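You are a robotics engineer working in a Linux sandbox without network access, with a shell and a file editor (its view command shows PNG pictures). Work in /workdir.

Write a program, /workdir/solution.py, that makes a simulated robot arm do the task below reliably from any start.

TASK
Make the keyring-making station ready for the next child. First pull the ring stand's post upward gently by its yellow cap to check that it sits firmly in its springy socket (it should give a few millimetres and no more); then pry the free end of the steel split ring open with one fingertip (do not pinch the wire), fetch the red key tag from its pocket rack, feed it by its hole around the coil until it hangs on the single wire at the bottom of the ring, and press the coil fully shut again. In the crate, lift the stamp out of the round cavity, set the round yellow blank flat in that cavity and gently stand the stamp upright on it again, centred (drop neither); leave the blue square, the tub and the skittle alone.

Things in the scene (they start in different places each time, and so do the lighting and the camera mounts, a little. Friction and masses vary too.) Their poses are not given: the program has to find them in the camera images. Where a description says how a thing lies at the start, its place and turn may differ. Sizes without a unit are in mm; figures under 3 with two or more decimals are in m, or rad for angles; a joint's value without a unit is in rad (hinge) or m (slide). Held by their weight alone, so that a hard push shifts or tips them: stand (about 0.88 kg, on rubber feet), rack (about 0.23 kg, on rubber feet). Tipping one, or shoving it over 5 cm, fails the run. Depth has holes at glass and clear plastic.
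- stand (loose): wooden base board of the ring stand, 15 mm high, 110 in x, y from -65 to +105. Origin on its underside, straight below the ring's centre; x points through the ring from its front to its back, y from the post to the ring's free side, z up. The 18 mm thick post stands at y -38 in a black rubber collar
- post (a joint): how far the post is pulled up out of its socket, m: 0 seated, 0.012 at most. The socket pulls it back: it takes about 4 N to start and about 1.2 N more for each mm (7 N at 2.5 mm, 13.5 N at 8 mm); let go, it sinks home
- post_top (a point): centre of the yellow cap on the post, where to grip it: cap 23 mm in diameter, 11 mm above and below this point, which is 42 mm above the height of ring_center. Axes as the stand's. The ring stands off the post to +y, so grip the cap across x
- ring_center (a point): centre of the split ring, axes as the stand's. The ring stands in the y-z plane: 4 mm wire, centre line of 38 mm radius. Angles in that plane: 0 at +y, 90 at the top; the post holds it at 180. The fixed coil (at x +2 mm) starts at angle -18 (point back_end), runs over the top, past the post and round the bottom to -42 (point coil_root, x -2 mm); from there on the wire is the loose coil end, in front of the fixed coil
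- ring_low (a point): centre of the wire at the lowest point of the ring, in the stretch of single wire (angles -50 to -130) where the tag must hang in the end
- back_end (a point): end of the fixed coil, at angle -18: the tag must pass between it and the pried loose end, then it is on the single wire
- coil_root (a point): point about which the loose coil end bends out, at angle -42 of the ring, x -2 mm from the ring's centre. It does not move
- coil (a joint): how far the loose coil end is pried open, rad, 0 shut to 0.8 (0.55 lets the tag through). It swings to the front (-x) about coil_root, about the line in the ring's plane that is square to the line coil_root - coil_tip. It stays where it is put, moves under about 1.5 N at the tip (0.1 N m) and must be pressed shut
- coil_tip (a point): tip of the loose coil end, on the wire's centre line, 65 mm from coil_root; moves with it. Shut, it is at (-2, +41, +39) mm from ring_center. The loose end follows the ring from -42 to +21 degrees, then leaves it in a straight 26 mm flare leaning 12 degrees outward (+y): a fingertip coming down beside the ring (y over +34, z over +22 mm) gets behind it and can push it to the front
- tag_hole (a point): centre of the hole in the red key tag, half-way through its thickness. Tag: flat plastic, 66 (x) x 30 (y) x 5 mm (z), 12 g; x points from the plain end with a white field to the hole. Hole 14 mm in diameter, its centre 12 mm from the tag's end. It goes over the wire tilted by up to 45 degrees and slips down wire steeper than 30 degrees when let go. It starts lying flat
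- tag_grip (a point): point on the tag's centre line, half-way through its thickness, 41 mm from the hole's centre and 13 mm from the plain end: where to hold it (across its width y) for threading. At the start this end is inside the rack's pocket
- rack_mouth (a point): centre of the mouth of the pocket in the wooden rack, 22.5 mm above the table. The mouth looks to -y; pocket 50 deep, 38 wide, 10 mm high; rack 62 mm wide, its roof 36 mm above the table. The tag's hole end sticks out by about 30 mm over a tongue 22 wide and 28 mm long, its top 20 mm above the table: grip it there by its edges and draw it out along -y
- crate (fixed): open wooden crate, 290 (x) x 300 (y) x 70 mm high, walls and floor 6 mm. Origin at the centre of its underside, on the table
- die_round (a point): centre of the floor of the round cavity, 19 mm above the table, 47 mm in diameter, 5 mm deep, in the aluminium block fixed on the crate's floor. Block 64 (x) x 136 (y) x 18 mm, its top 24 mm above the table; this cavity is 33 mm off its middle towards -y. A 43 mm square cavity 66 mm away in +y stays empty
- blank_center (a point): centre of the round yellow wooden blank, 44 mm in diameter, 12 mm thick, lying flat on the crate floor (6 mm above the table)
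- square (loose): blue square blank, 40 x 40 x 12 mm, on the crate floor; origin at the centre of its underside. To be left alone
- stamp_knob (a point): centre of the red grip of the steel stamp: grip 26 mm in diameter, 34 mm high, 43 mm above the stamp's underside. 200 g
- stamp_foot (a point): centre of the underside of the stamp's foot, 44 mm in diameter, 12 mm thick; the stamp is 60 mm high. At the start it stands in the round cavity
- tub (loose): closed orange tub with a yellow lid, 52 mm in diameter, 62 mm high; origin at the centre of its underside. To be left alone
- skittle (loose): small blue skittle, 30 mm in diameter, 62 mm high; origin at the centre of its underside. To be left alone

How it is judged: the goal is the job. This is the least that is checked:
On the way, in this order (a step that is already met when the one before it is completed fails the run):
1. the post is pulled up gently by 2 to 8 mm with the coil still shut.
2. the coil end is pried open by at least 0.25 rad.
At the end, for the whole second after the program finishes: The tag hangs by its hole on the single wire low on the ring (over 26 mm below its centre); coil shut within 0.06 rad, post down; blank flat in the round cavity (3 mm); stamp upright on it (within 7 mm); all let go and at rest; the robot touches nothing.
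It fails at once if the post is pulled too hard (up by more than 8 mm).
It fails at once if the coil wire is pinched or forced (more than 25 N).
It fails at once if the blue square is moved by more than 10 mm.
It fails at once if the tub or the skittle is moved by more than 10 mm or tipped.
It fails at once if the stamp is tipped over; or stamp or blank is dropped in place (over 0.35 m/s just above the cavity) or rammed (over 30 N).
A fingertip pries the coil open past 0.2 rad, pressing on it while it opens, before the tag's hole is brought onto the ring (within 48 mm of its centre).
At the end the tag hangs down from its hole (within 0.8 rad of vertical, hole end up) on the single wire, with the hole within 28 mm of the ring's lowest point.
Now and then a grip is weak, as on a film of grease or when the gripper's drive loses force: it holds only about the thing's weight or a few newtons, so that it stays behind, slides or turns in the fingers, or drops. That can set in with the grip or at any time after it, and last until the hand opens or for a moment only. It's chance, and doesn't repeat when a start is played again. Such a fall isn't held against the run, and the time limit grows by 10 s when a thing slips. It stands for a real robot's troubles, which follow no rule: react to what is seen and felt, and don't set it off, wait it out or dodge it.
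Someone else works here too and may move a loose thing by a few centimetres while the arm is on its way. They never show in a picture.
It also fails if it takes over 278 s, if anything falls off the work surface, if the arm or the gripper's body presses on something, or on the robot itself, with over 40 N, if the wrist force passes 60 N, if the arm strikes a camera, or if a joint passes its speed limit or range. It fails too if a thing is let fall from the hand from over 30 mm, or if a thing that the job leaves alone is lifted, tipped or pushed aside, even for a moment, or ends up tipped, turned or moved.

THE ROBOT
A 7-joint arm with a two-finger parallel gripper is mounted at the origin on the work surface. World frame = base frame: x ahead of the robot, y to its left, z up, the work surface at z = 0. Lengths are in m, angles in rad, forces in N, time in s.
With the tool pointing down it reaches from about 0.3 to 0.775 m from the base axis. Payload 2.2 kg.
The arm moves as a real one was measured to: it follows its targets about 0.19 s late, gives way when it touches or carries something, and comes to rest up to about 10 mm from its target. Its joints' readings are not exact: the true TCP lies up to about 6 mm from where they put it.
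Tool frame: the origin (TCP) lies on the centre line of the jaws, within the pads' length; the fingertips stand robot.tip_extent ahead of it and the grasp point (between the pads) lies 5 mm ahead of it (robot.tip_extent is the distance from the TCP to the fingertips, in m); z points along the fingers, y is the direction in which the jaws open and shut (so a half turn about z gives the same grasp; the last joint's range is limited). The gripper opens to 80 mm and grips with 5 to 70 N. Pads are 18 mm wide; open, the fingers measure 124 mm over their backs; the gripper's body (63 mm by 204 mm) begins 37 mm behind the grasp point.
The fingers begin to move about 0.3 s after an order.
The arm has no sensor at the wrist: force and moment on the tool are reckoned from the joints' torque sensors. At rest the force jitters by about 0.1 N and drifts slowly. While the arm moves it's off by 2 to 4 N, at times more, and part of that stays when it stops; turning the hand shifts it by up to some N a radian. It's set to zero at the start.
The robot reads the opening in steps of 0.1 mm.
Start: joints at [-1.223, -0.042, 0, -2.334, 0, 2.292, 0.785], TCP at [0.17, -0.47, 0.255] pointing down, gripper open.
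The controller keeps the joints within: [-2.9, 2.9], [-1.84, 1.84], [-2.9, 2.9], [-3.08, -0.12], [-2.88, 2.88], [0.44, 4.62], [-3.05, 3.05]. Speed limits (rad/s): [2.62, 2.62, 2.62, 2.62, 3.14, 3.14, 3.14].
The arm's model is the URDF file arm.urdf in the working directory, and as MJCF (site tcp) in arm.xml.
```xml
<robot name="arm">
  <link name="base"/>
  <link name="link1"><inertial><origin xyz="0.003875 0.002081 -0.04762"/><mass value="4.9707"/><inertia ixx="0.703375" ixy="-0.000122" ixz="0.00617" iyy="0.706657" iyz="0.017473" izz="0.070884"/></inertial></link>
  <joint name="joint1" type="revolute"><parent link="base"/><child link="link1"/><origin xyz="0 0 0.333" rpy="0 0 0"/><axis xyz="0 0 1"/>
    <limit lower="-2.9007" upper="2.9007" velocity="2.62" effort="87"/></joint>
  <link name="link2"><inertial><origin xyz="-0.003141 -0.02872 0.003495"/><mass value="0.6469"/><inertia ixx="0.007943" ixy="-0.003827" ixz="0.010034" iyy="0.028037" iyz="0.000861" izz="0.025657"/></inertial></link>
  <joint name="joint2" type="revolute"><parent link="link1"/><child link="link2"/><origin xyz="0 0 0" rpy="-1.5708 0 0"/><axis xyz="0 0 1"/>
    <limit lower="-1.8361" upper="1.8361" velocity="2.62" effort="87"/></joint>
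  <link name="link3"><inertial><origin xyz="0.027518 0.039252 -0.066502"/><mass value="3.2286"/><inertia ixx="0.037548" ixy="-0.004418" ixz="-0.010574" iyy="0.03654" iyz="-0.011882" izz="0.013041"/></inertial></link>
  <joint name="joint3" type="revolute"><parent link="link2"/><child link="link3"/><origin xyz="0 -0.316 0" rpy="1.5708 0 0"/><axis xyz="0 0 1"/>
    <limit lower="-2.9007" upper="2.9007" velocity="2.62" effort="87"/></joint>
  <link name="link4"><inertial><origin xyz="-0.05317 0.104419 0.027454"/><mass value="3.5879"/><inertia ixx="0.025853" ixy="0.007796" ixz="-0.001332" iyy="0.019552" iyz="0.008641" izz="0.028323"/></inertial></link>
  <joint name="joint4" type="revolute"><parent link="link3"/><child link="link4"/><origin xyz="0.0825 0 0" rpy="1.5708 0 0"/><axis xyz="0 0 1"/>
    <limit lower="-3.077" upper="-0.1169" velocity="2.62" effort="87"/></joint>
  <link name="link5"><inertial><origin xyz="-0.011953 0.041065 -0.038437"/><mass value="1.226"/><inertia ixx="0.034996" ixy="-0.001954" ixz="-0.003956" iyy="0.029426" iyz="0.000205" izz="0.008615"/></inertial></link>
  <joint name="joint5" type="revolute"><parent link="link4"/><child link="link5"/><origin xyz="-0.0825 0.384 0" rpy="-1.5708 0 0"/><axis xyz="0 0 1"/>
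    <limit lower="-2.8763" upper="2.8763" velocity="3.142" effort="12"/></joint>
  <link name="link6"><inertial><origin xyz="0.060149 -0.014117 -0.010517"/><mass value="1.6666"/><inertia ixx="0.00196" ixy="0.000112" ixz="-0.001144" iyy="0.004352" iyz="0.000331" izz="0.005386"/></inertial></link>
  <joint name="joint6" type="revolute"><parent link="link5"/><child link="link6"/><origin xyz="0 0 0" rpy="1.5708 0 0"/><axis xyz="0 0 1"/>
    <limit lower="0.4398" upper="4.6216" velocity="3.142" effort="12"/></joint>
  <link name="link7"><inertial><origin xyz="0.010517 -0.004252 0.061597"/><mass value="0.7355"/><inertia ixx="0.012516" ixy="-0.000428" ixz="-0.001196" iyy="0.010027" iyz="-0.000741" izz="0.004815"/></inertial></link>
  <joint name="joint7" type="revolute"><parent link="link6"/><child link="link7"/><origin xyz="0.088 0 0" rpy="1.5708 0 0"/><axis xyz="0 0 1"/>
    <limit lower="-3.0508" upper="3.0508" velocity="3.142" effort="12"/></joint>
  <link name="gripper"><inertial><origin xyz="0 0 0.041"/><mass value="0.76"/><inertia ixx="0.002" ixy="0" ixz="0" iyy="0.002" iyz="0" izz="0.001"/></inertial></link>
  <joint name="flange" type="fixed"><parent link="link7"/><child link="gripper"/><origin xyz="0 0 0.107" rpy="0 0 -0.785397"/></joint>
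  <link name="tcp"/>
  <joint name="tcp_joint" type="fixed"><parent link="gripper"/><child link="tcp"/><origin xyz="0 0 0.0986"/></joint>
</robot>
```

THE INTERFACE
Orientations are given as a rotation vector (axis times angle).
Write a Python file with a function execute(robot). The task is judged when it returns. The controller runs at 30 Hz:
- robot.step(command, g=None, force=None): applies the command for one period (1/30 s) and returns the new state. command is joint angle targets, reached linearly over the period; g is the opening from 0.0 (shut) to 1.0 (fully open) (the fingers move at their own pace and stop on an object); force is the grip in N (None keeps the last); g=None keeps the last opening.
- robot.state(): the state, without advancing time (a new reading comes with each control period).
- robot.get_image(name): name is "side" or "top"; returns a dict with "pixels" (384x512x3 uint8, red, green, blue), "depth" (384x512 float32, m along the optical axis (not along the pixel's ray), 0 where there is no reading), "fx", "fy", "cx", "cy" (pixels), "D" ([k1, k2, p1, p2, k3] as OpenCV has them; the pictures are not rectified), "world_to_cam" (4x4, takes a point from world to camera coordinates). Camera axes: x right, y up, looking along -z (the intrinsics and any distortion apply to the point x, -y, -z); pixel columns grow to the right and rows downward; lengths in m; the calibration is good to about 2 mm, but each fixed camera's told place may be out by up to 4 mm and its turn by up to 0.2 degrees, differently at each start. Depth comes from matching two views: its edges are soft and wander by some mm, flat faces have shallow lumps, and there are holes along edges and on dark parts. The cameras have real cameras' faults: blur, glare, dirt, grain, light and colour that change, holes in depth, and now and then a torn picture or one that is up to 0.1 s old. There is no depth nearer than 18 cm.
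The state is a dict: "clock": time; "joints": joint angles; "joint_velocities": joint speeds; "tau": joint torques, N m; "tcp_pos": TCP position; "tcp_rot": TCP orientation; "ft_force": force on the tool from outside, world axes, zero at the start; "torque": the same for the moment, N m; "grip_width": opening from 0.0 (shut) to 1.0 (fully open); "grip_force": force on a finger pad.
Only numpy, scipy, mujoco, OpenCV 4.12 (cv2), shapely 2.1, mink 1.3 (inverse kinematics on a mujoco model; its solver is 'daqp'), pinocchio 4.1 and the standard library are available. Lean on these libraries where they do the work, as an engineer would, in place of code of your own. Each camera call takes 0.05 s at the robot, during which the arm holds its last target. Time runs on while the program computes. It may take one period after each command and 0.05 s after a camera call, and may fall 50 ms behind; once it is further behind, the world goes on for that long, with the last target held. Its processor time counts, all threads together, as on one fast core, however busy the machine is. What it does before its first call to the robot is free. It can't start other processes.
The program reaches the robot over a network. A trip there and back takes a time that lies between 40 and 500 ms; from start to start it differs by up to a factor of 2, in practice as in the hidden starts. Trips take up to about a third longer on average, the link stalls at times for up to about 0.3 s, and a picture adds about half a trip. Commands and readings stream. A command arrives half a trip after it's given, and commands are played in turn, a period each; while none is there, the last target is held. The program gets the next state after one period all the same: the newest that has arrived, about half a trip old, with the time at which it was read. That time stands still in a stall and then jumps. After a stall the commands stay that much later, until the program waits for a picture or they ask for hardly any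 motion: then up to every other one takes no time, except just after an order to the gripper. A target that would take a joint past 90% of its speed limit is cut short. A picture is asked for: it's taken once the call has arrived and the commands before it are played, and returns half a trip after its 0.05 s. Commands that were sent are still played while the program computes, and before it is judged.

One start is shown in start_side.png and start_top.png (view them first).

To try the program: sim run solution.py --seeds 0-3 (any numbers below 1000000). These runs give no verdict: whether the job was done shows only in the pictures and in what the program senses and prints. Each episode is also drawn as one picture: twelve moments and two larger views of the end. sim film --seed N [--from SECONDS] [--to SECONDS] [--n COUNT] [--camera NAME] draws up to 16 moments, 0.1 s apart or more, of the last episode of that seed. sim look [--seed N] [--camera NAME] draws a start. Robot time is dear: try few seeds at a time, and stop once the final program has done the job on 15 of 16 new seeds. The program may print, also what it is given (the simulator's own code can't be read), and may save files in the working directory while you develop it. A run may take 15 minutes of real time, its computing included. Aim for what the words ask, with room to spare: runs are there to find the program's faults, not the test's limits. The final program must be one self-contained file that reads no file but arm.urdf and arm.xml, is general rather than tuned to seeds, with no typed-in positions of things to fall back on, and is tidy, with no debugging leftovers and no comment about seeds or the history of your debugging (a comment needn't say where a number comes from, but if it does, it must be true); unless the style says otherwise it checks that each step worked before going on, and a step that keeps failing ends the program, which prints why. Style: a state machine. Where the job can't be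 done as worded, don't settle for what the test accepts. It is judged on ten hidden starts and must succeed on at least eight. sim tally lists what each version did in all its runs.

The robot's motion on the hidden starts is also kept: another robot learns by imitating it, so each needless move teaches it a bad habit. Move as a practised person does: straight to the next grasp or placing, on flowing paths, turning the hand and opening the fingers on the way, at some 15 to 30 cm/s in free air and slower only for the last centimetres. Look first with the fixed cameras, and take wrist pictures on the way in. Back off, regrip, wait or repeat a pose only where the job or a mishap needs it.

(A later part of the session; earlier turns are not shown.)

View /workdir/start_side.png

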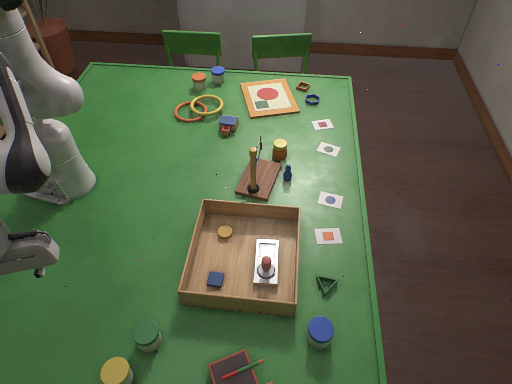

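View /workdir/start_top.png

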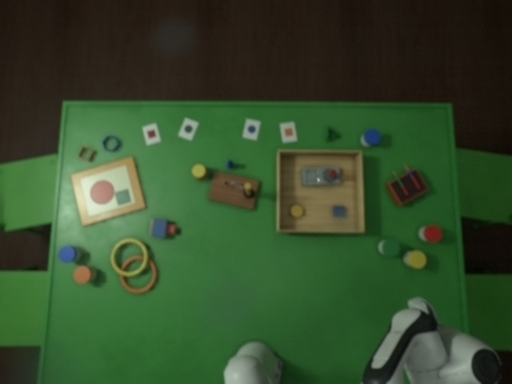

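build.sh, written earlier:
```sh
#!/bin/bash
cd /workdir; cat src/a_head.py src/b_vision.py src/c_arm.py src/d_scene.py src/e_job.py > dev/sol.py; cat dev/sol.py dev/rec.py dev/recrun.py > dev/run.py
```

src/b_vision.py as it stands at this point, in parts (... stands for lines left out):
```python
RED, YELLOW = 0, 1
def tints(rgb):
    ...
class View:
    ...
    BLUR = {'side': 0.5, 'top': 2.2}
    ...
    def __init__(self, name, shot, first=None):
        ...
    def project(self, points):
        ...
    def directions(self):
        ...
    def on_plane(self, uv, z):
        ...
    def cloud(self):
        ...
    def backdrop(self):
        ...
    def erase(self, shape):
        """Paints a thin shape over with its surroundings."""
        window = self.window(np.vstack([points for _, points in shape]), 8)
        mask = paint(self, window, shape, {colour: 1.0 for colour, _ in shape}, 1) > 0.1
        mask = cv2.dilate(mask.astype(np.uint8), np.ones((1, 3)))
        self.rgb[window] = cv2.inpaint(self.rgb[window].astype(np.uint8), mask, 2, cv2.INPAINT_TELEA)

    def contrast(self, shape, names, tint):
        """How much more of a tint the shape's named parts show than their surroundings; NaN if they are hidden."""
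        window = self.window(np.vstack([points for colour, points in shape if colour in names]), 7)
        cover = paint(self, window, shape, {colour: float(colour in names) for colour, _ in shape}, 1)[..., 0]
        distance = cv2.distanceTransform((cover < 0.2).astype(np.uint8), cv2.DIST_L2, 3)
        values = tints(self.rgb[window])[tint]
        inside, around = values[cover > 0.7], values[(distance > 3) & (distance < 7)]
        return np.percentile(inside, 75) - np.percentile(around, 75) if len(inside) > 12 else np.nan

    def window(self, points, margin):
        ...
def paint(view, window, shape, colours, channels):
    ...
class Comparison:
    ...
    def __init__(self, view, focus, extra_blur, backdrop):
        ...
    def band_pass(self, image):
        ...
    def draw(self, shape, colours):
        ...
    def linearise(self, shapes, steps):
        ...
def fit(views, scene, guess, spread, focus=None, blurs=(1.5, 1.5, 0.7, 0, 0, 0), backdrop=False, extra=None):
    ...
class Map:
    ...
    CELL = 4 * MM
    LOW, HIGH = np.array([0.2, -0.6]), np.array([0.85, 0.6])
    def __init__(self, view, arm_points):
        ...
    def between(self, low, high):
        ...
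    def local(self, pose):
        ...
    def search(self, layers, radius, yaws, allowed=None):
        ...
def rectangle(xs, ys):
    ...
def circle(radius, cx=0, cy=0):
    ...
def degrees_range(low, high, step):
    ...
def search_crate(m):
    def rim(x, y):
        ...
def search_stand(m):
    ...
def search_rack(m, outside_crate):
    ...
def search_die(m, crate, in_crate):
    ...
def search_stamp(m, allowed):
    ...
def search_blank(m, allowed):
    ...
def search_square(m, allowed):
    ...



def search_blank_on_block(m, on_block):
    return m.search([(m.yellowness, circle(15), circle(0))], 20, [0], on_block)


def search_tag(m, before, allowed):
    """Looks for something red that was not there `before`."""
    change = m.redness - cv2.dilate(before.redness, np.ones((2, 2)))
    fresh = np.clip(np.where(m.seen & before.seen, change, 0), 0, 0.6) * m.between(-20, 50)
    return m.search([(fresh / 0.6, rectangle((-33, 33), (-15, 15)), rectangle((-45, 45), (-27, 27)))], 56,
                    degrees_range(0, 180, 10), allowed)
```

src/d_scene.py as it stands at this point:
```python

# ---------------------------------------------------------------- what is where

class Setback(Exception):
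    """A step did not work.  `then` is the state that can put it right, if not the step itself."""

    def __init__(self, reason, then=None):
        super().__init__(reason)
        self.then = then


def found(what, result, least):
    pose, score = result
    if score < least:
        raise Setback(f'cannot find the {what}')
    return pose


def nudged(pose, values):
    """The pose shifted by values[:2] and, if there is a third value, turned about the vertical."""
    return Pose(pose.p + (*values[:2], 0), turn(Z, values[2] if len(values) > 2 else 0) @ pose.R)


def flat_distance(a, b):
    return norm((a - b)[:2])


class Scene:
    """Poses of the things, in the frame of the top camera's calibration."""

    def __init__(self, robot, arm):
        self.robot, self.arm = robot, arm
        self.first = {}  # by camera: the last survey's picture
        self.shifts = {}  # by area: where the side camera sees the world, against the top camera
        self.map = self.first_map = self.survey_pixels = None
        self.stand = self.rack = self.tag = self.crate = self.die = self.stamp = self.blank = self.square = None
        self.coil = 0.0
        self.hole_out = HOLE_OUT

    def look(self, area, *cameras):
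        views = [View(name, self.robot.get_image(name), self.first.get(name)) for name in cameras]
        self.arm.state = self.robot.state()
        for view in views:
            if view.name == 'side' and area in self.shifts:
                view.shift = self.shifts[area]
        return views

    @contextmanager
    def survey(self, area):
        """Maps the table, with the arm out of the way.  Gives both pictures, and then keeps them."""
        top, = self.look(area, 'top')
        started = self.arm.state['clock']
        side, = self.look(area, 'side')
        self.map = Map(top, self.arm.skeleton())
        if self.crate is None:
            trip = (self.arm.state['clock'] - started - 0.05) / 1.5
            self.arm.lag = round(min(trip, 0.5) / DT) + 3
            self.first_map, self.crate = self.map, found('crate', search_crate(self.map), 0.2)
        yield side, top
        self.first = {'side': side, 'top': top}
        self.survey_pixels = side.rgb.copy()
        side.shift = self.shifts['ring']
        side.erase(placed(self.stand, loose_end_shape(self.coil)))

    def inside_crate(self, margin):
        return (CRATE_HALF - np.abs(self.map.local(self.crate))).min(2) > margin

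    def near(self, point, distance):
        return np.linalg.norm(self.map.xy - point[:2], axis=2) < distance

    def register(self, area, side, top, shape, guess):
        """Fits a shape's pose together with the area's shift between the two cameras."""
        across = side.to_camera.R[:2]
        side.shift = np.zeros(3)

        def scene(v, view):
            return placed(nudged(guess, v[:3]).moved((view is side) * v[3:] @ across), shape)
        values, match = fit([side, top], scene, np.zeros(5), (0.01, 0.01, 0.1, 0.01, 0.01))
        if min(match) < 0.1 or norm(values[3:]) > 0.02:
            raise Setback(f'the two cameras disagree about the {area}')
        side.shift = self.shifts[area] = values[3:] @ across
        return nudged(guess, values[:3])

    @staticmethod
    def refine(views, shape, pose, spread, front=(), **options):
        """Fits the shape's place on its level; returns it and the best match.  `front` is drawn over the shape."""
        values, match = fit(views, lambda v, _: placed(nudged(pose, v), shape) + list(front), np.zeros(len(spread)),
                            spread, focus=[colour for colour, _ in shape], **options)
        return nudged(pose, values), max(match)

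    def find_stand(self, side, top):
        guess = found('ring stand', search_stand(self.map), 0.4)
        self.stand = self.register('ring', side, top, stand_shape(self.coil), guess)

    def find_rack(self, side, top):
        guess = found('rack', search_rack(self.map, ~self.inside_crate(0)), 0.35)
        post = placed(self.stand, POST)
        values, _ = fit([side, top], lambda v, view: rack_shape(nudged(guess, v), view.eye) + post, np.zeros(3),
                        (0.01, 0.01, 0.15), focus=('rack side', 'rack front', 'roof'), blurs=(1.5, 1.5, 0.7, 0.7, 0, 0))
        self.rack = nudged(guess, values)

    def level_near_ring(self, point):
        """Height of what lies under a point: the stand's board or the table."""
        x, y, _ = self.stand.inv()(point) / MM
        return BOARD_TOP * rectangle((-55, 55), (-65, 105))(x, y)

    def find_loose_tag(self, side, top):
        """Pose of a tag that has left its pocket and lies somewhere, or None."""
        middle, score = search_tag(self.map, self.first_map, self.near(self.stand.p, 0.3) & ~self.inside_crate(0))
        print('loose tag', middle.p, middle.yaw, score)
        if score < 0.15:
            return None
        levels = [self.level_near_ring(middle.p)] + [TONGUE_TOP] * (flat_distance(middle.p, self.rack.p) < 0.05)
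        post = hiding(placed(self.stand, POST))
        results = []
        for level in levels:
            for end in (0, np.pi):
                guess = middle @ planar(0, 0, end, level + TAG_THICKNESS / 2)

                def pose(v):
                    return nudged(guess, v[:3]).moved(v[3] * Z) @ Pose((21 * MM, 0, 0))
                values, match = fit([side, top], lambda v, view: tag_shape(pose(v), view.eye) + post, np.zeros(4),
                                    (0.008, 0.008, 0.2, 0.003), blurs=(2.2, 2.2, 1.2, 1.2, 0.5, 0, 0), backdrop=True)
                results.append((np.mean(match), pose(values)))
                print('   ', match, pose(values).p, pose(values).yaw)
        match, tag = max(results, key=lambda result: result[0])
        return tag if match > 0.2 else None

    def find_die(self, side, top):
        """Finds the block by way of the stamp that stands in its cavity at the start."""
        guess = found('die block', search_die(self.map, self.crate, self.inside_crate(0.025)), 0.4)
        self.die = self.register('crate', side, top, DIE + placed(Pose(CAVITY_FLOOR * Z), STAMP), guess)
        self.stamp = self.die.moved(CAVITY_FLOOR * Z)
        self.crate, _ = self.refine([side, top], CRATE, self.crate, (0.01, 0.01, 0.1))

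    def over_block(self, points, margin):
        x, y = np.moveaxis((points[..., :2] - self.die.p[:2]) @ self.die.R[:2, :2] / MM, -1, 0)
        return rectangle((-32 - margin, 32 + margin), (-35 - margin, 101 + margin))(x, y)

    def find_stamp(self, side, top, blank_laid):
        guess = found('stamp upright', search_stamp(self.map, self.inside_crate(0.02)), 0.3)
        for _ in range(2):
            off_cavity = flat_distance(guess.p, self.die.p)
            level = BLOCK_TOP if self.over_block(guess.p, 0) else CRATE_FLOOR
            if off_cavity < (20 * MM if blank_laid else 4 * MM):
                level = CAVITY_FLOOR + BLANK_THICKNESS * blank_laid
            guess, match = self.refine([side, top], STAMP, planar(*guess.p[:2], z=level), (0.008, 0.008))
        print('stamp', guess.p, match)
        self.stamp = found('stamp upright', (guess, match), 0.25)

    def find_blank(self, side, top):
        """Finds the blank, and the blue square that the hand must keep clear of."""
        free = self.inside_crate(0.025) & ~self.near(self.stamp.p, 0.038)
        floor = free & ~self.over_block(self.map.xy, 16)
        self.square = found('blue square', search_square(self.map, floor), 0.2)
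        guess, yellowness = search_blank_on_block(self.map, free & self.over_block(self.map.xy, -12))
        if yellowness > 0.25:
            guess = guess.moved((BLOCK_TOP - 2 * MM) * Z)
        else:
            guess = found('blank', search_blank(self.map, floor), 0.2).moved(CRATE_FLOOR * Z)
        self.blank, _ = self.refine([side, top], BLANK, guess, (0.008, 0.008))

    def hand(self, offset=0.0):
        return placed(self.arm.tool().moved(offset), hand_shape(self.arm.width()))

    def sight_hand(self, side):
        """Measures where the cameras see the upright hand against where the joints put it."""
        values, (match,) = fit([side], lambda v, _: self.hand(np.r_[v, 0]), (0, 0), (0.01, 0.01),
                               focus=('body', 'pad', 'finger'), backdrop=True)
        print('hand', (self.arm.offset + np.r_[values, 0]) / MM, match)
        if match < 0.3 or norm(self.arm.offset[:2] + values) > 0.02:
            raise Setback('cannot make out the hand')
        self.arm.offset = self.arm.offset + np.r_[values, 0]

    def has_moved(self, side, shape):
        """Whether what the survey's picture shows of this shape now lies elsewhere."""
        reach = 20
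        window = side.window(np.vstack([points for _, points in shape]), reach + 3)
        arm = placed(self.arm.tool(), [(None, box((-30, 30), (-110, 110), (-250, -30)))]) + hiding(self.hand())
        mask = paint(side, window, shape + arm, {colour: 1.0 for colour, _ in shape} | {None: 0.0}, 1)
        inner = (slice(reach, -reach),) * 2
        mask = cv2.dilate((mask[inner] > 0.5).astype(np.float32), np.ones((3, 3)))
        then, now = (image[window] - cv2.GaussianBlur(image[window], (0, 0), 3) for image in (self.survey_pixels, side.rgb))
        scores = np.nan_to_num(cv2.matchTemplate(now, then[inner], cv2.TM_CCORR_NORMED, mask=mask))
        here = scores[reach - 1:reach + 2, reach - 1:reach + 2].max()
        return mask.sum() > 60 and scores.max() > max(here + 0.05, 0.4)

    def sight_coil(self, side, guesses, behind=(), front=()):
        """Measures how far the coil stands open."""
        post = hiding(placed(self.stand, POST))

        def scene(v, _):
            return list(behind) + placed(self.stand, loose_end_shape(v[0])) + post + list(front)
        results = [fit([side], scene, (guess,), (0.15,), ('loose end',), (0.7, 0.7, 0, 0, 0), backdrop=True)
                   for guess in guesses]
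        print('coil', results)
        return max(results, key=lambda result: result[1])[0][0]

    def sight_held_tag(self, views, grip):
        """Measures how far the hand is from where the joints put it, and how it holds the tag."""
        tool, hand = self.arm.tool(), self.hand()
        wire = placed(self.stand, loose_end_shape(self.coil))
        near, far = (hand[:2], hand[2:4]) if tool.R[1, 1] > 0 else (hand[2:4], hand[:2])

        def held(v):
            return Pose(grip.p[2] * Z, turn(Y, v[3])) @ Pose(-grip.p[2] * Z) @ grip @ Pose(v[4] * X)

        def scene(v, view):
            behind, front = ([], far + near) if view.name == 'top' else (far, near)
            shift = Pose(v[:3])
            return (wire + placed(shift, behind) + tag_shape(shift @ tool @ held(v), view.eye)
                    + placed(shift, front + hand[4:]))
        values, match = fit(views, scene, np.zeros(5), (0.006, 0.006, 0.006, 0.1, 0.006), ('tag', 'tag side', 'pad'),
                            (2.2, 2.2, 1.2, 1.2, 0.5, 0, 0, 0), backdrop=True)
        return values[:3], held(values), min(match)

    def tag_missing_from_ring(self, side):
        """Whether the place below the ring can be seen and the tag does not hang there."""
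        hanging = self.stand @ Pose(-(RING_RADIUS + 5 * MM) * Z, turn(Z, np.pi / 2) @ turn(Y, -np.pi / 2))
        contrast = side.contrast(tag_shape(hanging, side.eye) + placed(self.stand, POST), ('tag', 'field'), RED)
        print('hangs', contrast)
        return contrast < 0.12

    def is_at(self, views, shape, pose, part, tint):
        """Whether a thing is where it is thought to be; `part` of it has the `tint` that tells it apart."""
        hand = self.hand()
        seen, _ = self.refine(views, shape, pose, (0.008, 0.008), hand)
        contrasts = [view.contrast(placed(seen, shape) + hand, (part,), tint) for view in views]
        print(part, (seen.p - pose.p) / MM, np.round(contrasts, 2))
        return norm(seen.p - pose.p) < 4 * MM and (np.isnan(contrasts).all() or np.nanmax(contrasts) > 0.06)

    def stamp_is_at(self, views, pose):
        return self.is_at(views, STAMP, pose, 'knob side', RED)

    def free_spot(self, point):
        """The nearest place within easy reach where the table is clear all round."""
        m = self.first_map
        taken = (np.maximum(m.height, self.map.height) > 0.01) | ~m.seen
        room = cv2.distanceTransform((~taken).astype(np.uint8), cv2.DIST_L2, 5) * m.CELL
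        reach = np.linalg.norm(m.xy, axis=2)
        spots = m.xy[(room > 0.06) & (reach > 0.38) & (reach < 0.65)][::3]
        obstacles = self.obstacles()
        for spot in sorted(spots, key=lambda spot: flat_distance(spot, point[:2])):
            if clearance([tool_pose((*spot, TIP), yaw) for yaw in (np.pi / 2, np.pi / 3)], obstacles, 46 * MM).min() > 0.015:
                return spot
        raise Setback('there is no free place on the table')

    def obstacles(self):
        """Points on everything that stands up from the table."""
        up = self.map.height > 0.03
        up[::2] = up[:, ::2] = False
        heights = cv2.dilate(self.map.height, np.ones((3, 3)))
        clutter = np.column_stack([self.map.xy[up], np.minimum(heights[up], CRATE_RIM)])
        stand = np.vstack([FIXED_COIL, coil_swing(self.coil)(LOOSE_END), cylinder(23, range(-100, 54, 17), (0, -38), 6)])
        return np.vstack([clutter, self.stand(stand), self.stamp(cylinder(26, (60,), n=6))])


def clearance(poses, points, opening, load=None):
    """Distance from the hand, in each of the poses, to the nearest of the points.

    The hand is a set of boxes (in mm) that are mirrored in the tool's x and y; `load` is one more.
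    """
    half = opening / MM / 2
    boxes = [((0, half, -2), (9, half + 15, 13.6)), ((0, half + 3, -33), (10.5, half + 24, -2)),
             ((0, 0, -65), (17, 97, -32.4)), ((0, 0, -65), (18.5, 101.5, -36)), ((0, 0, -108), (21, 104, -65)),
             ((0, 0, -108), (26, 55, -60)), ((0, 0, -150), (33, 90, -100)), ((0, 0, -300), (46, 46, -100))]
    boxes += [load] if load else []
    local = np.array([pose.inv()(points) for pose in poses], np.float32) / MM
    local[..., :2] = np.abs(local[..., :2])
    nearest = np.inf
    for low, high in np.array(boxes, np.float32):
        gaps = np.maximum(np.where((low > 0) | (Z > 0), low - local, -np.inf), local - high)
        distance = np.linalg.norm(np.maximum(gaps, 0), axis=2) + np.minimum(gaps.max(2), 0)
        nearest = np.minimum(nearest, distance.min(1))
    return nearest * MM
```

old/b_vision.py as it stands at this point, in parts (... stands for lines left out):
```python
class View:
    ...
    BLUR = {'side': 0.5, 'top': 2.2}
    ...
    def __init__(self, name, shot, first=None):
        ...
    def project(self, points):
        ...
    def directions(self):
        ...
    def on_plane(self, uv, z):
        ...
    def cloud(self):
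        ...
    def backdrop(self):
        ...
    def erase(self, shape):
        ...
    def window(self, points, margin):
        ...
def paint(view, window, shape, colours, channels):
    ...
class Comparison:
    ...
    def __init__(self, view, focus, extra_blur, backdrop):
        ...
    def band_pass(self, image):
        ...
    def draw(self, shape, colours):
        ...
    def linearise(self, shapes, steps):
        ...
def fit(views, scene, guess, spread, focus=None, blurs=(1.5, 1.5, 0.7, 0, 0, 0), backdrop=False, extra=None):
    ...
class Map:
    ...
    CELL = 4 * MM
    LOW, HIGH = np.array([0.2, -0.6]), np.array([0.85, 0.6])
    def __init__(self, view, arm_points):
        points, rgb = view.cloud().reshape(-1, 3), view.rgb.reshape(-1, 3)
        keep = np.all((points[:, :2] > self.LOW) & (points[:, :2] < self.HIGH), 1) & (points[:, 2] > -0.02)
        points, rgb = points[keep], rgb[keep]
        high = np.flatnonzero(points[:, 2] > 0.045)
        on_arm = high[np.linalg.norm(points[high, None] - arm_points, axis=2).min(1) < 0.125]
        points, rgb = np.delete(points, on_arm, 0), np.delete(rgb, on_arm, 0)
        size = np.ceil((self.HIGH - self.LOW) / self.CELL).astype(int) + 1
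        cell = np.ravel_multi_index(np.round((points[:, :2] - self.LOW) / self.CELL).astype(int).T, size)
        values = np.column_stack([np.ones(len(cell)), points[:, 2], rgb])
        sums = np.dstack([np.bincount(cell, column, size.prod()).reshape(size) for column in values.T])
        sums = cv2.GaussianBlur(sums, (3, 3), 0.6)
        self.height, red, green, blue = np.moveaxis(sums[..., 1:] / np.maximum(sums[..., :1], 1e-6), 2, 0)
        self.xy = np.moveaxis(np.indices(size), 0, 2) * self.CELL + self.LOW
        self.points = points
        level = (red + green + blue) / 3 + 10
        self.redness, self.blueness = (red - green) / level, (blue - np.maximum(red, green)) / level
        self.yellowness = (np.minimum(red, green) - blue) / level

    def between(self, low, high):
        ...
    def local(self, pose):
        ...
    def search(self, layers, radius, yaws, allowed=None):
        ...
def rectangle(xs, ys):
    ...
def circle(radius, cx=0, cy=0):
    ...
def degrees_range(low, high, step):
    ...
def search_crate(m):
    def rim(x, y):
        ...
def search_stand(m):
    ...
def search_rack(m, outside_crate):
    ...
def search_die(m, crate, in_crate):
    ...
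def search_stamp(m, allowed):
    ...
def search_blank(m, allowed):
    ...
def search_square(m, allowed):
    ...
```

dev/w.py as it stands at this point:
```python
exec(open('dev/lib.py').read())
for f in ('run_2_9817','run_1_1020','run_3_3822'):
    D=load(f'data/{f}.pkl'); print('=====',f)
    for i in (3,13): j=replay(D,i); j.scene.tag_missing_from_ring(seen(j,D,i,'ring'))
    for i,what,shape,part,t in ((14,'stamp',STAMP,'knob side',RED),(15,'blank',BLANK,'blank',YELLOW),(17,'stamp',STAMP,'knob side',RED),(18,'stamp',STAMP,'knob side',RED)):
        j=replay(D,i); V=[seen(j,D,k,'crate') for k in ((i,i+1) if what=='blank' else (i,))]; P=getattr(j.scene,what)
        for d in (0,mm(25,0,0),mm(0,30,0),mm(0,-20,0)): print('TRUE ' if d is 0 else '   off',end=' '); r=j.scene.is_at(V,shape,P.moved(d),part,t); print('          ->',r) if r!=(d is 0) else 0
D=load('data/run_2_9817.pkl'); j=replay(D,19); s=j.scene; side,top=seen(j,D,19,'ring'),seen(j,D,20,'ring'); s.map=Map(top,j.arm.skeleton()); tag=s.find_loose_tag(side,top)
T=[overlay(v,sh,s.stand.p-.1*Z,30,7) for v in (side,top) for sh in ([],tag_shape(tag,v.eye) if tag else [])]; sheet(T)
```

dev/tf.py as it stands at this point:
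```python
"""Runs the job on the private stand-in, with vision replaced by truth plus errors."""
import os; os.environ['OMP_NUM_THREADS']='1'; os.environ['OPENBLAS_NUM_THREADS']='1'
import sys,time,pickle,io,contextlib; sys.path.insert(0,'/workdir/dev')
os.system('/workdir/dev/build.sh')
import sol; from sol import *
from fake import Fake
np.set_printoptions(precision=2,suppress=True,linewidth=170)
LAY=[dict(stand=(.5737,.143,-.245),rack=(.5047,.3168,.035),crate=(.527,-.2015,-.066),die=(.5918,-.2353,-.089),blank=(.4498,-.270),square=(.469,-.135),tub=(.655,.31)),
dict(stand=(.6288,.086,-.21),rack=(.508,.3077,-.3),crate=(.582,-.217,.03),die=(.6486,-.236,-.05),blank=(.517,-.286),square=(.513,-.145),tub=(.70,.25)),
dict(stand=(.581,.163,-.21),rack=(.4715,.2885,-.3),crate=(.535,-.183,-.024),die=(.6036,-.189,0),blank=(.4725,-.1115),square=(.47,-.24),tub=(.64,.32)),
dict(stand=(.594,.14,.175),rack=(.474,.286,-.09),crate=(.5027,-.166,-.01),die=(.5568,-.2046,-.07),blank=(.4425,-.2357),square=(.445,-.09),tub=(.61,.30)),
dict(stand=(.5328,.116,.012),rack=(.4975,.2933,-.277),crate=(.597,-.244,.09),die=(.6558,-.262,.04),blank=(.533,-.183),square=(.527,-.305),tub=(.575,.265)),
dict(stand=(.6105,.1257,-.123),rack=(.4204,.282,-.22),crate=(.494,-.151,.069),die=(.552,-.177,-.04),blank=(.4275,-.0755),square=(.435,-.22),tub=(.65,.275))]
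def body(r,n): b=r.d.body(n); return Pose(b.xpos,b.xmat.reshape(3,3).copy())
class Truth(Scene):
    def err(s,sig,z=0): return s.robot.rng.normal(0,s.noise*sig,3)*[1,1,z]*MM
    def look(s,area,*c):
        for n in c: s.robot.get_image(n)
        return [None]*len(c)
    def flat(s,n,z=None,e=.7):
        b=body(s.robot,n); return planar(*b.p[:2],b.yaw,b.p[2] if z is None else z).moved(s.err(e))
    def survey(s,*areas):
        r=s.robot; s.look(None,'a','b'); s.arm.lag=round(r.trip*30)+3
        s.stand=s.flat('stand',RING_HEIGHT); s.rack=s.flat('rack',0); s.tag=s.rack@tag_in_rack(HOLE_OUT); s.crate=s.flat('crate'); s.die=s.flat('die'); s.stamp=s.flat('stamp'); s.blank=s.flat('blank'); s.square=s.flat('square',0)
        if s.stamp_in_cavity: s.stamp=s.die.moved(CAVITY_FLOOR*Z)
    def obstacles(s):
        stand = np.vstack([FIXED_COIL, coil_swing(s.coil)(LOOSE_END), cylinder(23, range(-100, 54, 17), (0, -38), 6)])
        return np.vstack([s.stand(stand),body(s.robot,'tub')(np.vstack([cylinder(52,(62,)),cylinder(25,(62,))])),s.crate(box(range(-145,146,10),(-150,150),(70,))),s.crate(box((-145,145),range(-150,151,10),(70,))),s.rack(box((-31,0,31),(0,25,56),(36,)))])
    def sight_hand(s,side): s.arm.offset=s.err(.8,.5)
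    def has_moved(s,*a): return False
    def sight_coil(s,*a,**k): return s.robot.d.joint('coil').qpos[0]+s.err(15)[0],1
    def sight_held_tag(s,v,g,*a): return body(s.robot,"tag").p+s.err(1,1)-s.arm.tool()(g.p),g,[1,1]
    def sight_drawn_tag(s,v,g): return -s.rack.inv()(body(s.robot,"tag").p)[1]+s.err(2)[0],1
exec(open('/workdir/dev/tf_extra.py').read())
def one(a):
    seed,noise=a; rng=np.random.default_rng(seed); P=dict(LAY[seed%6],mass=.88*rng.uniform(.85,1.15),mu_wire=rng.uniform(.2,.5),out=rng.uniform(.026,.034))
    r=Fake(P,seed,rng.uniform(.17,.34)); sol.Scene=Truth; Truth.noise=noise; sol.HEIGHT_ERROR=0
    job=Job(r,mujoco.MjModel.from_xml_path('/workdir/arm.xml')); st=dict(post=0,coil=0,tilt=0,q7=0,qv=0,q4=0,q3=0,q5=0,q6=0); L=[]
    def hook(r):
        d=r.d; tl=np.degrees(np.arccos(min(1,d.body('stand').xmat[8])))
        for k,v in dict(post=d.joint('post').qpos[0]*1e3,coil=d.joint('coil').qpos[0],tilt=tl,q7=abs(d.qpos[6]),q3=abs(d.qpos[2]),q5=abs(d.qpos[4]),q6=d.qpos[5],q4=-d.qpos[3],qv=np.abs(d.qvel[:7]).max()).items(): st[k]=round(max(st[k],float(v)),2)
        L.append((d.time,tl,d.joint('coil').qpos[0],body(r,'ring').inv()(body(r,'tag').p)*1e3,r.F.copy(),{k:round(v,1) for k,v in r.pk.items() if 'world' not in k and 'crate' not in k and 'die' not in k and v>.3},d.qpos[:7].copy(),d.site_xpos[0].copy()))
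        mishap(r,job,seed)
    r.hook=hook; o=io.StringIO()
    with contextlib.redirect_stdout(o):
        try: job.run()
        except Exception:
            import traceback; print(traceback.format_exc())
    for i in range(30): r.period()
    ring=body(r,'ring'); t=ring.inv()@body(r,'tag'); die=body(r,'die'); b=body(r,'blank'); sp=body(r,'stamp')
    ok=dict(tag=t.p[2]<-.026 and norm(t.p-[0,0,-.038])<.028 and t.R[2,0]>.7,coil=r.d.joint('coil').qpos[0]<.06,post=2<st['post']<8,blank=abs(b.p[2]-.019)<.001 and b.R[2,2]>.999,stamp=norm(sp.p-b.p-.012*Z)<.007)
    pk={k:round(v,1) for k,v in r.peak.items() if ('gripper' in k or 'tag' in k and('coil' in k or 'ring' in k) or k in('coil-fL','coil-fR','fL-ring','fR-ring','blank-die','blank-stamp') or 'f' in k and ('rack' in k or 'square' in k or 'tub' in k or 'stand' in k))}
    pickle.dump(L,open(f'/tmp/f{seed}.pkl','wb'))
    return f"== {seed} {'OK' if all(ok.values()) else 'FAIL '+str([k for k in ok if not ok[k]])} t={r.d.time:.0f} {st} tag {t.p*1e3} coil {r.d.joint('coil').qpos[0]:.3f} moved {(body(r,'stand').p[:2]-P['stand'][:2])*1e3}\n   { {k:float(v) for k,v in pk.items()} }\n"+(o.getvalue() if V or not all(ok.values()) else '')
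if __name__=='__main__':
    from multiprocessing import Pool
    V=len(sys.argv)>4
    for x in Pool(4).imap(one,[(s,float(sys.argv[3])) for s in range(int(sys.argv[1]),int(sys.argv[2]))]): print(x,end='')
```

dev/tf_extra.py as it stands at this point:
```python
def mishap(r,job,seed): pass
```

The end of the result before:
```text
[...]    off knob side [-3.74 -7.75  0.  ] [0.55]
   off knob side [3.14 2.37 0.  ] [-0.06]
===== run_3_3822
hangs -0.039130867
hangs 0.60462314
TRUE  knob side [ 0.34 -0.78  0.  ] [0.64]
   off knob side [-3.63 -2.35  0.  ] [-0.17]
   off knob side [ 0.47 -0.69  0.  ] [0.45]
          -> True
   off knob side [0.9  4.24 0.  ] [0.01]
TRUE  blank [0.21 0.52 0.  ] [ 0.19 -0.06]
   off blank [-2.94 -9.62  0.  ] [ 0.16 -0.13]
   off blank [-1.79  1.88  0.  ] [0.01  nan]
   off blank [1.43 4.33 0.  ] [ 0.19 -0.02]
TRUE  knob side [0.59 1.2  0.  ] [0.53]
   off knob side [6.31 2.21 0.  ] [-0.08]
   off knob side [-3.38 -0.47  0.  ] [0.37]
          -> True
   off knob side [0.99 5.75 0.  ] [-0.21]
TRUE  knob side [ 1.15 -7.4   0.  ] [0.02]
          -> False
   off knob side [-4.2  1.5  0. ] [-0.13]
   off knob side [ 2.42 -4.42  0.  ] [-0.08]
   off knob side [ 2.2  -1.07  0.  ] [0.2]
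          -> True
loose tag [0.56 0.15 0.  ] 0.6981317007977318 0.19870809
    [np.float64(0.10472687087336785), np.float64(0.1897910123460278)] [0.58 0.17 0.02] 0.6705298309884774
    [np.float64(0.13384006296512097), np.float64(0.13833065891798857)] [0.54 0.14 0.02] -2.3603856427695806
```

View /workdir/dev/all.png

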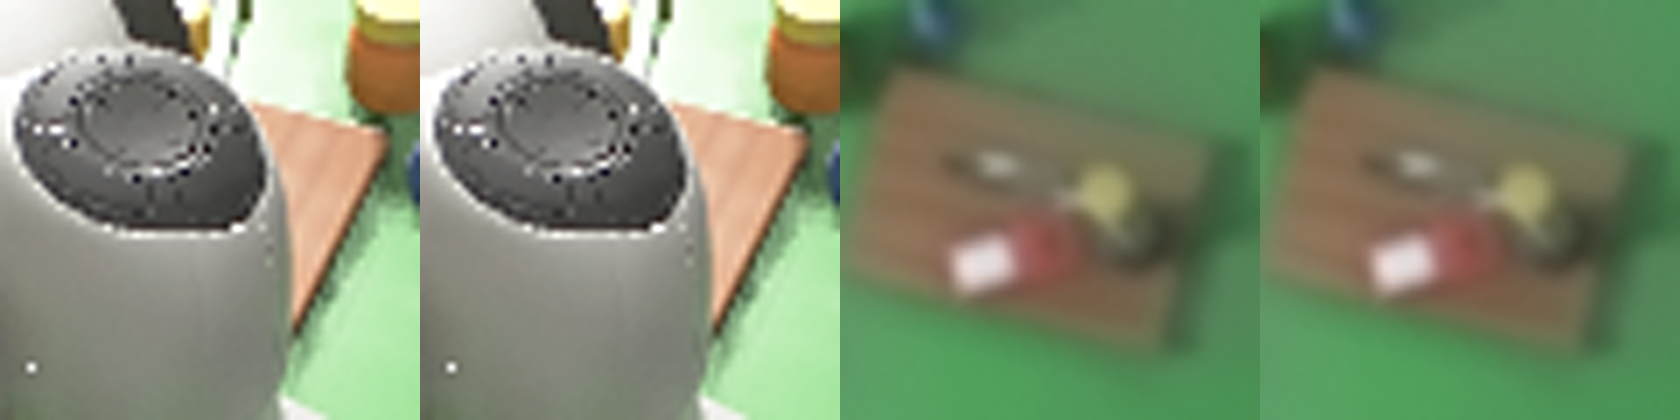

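```bash
cd /workdir; export OMP_NUM_THREADS=1 OPENBLAS_NUM_THREADS=1; python - <<'E'
exec(open('dev/ed.py').read())
sub(B,"def contrast(self, shape, names, tint):\n        \"\"\"How much more of a tint the shape's named parts show than their surroundings; NaN if they are hidden.\"\"\"","def contrast(self, shape, names, tint, share):\n        \"\"\"By how much a `share` of the shape's named parts outdoes their surroundings in a tint; NaN if hidden.\"\"\"")
sub(B,"np.percentile(inside, 75) - np.percentile(around, 75)","np.quantile(inside, 1 - share) - np.quantile(around, 0.7)")
sub(S,"('tag', 'field'), RED)","('tag', 'field'), RED, 0.25)"); sub(S,"(part,), tint) for","(part,), tint, 0.75) for")
sub(B,"        self.xy = np.moveaxis(np.indices(size)","        self.paleness = means[..., 1:].min(2) / np.median(rgb[::9])\n        self.xy = np.moveaxis(np.indices(size)")
between(B,"def search_tag",None,'''def search_tag(m, before, allowed):
    """Looks for something red or white that was not there `before`."""
    red, white = (now - cv2.dilate(then, np.ones((2, 2))) for now, then in
                  ((m.redness, before.redness), (m.paleness, before.paleness)))
    fresh = np.clip(np.maximum(red / 0.25, white / 0.6), 0, 1) * (m.seen & before.seen & m.between(-20, 50))
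    return m.search([(fresh, rectangle((-33, 33), (-15, 15)), rectangle((-45, 45), (-27, 27)))], 56,
                    degrees_range(0, 180, 10), allowed)
''')
E
dev/build.sh; sed -i 's/side,top=seen(j,D,19,.ring.),seen(j,D,20,.ring.)/side,top=seen(j,D,13,"ring"),seen(j,D,20,"ring")/' dev/w.py; cat >> dev/w.py <<'E'
for f in ('run_1_1020','run_3_3822'):
    D=load(f'data/{f}.pkl'); j=replay(D,19); s=j.scene; side,top=seen(j,D,13,'ring'),seen(j,D,20,'ring'); s.map=Map(top,j.arm.skeleton()); print(s.find_loose_tag(side,top))
E
python dev/w.py 2>/dev/null | grep -E -B1 "TRUE|->|loose|float|None" | grep -v "^--"
```

View /workdir/dev/all.png

```text
hangs 0.024928764
TRUE  knob side [ 0.22 -0.64  0.  ] [0.23]
   off knob side [3.74 4.88 0.  ] [-0.]
TRUE  blank [0.24 0.52 0.  ] [0.27 0.13]
   off blank [ 0.95 16.25  0.  ] [0.27 0.13]
TRUE  knob side [0.28 1.02 0.  ] [0.18]
   off knob side [2.58 2.94 0.  ] [-0.21]
TRUE  knob side [-1.42  0.4   0.  ] [0.29]
hangs 0.5378809
TRUE  knob side [-0.12 -1.81  0.  ] [0.19]
   off knob side [2.14 9.05 0.  ] [-0.]
TRUE  blank [0.32 0.93 0.  ] [ 0.25 -0.14]
   off blank [0.55 3.24 0.  ] [-0.01 -0.28]
TRUE  knob side [-2.42 -0.91  0.  ] [0.3]
   off knob side [ 3.8  -1.33  0.  ] [-0.24]
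TRUE  knob side [-0.7  -0.77  0.  ] [0.37]
hangs 0.6083042
TRUE  knob side [ 0.34 -0.78  0.  ] [0.37]
   off knob side [0.9  4.24 0.  ] [0.]
TRUE  blank [0.21 0.52 0.  ] [ 0.18 -0.21]
   off blank [1.43 4.33 0.  ] [ 0.01 -0.2 ]
TRUE  knob side [0.59 1.2  0.  ] [0.31]
   off knob side [0.99 5.75 0.  ] [-0.22]
TRUE  knob side [ 1.15 -7.4   0.  ] [0.12]
          -> False
   off knob side [ 2.2  -1.07  0.  ] [0.2]
          -> True
loose tag [0.55 0.17 0.  ] 1.7453292519943295 0.6610724
    [np.float64(0.5201150923273594), np.float64(0.5611798035319433)] [0.55 0.19 0.02] 1.8414989469028598
    [np.float64(0.5341704991594864), np.float64(0.701567435423634)] [0.56 0.15 0.02] -1.2845618236544678
loose tag [0.46 0.27 0.  ] 0.17453292519943295 0.23218642
    [np.float64(-0.09051578842160812), np.float64(0.13215137879640682)] [0.48 0.27 0.01] 0.1687619465091195
    [np.float64(0.05820573082729352), np.float64(0.2500725293309145)] [0.44 0.27 0.01] -2.9886072073806473
    [np.float64(0.20501341586941324), np.float64(0.13650611254631273)] [0.48 0.27 0.02] 0.06827684925493148
    [np.float64(0.22382317292083298), np.float64(0.2757334455088283)] [0.44 0.27 0.02] -3.0618218034193903
<__main__.Pose object at 0x7f138b969fd0>
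loose tag [0.5  0.28 0.  ] 1.3962634015954636 0.13410504
None
```

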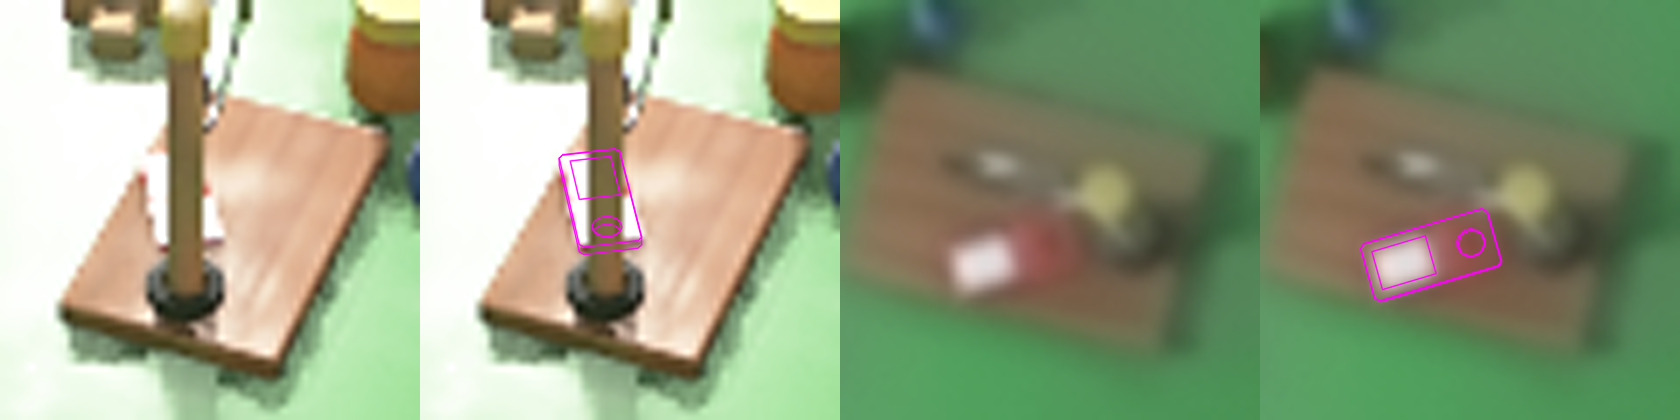

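```bash
cd /workdir; export OMP_NUM_THREADS=1 OPENBLAS_NUM_THREADS=1; python - <<'E'
exec(open('dev/ed.py').read())
sub(S,"if score < 0.15:","if score < 0.3:"); sub(S,"return tag if match > 0.2 else None","return tag if match > 0.35 else None")
s=open('dev/tf.py').read(); i=s.index('class Truth'); j=s.index("exec(open('/workdir/dev/tf_extra")
s=s[:i]+'''class V:
    eye=np.array([.67,-.79,.93])
class Truth(Scene):
    def err(s,sig,z=0): return s.robot.rng.normal(0,s.noise*sig,3)*[1,1,z]*MM
    def look(s,area,*c):
        for n in c: s.robot.get_image(n)
        s.arm.state=s.robot.state(); return [V]*len(c)
    def flat(s,n,z=None,e=.7):
        b=body(s.robot,n); return planar(*b.p[:2],b.yaw,b.p[2] if z is None else z).moved(s.err(e))
    @contextmanager
    def survey(s,area):
        v=s.look(None,'a','b'); s.arm.lag=round(s.robot.trip*30)+3; s.crate=s.crate or s.flat('crate'); yield v
    def find_stand(s,*a): s.stand=s.flat('stand',RING_HEIGHT)
    def find_rack(s,*a): s.rack=s.flat('rack',0)
    def find_die(s,*a): s.die=s.flat('die'); s.stamp=s.die.moved(CAVITY_FLOOR*Z)
    def find_stamp(s,*a):
        if body(s.robot,'stamp').R[2,2]<.9: raise Setback('tipped')
        s.stamp=Pose(s.flat('stamp').p)
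    def find_blank(s,*a): s.blank=Pose(s.flat('blank').p); s.square=s.flat('square',0); s.blank.p[2]=BLOCK_TOP-.002 if s.over_block(s.blank.p,-12) else CRATE_FLOOR
    def find_loose_tag(s,*a):
        t=body(s.robot,'tag'); print('tag at',t.p,t.R[2]); 
        if t.p[2]>.05: return None
        return planar(*t.p[:2],t.yaw,t(-.021*X)[2]).moved(s.err(1,1))
    def tag_missing_from_ring(s,v): t=body(s.robot,'ring').inv()(body(s.robot,'tag').p); return norm(t-[0,0,-.043])>.02
    def is_at(s,v,shape,pose,part,t): return norm(body(s.robot,'blank' if part=='blank' else 'stamp').p[:2]-pose.p[:2])<.004
    def refine(s,v,shape,pose,*a,**k): return s.flat('stand',RING_HEIGHT,.5),1
    def free_spot(s,p): return np.array([.40,.12])
    def obstacles(s):
        stand = np.vstack([FIXED_COIL, coil_swing(s.coil)(LOOSE_END), cylinder(23, range(-100, 54, 17), (0, -38), 6)])
        return np.vstack([s.stand(stand),s.stamp(cylinder(26,(60,),n=6)),body(s.robot,'tub')(np.vstack([cylinder(52,(62,)),cylinder(25,(62,))])),s.crate(box(range(-145,146,10),(-150,150),(70,))),s.crate(box((-145,145),range(-150,151,10),(70,))),s.rack(box((-31,0,31),(0,25,56),(36,)))])
    def sight_hand(s,side): s.arm.offset=s.err(.8,.5)
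    def has_moved(s,side,shape): 
        n,p=('stand',s.stand) if shape[0][0].startswith('board') else ('rack',s.rack); return norm(body(s.robot,n).p[:2]-p.p[:2])>.007
    def sight_coil(s,*a,**k): return s.robot.d.joint('coil').qpos[0]+s.err(15)[0]
    def sight_held_tag(s,v,g):
        d=s.robot.d; true=Pose(d.site_xpos[0],d.site_xmat[0].reshape(3,3)); G=true.inv()@body(s.robot,'tag'); G=Pose(G.p*(1,0,1),turn(Y,np.arcsin(-G.R[2,0])*-1*np.sign(-G.R[0,0])*-1*-1)@tool_pose((0,0,0),np.pi).R) if 0 else G
        if G.R[2,2]>0: G=G@Pose(R=turn(X,np.pi))
        return true.p-s.arm.tool().p+s.err(1,1),G,float(norm(G.p-g.p)<.015)
'''+s[j:]
s=s.replace("'fR-ring'","'fR-ring'").replace("    V=len(sys.argv)>4","    VERB=len(sys.argv)>4").replace("if V or not","if VERB or not")
s=s.replace("f\"== {seed} ","f\"== {seed} {getattr(r,'plan','')} ").replace("coil {r.d.joint('coil').qpos[0]:.3f} moved","coil {r.d.joint('coil').qpos[0]:.3f} rack {norm(body(r,'rack').p[:2]-P['rack'][:2])*1e3:.0f} sq {norm(body(r,'square').p[:2]-P['square'][:2])*1e3:.0f} moved")
open('dev/tf.py','w').write(s)
open('dev/tf_extra.py','w').write('''def mishap(r,job,seed):
    """Seeds of 100 and more get one weak grip."""
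    if seed<100: return
    m,d=r.m,r.d; rng=np.random.default_rng(seed)
    if not hasattr(r,'plan'):
        k=int(os.environ.get('GRIP',rng.integers(0,6))); r.plan=(k,round(rng.choice([rng.uniform(0,.5),rng.uniform(0,(3,1.5,4,4,5,4)[k]),rng.uniform(0,(3,1.5,12,4,5,4)[k])]),1).item(),rng.choice([99,99,.25]).item(),round(rng.uniform(.6,1.3),1)); r.n=-1; r.was=False; r.done=False; r.f0=m.geom_friction.copy(); r.p0=m.geom_priority.copy()
    k,delay,dur,cap=r.plan; g=r.hist[-1]['grip_force']>4.5
    if g and not r.was and r.weak==1 and d.time>getattr(r,'t0',-9)+1.2 and r.g*80<d.qpos[7:9].sum()*1e3-5: r.n+=1; r.t0=d.time
    r.was=g; ids=[m.geom(n).id for n in('padL','padR','finL','finR')]
    if r.n==k and not r.done and r.weak==1 and d.time>r.t0+delay and g:
        w=(3,.12,.12,2,.12,2)[k]; r.weak=min(.3,w*cap*5/r.gf); m.geom_friction[ids,0]=w*cap/2/(r.weak*r.gf); m.geom_friction[ids,1]=.0003; m.geom_priority[ids]=1; r.t1=d.time; print('WEAK at',round(d.time,1))
    if r.weak!=1 and (d.time>r.t1+dur or r.g*80>d.qpos[7:9].sum()*1e3+1): r.weak=1; r.done=True; m.geom_friction[:]=r.f0; m.geom_priority[:]=r.p0
''')
E
python dev/tf.py 0 6 1 v 2>&1 | cut -c1-260
```

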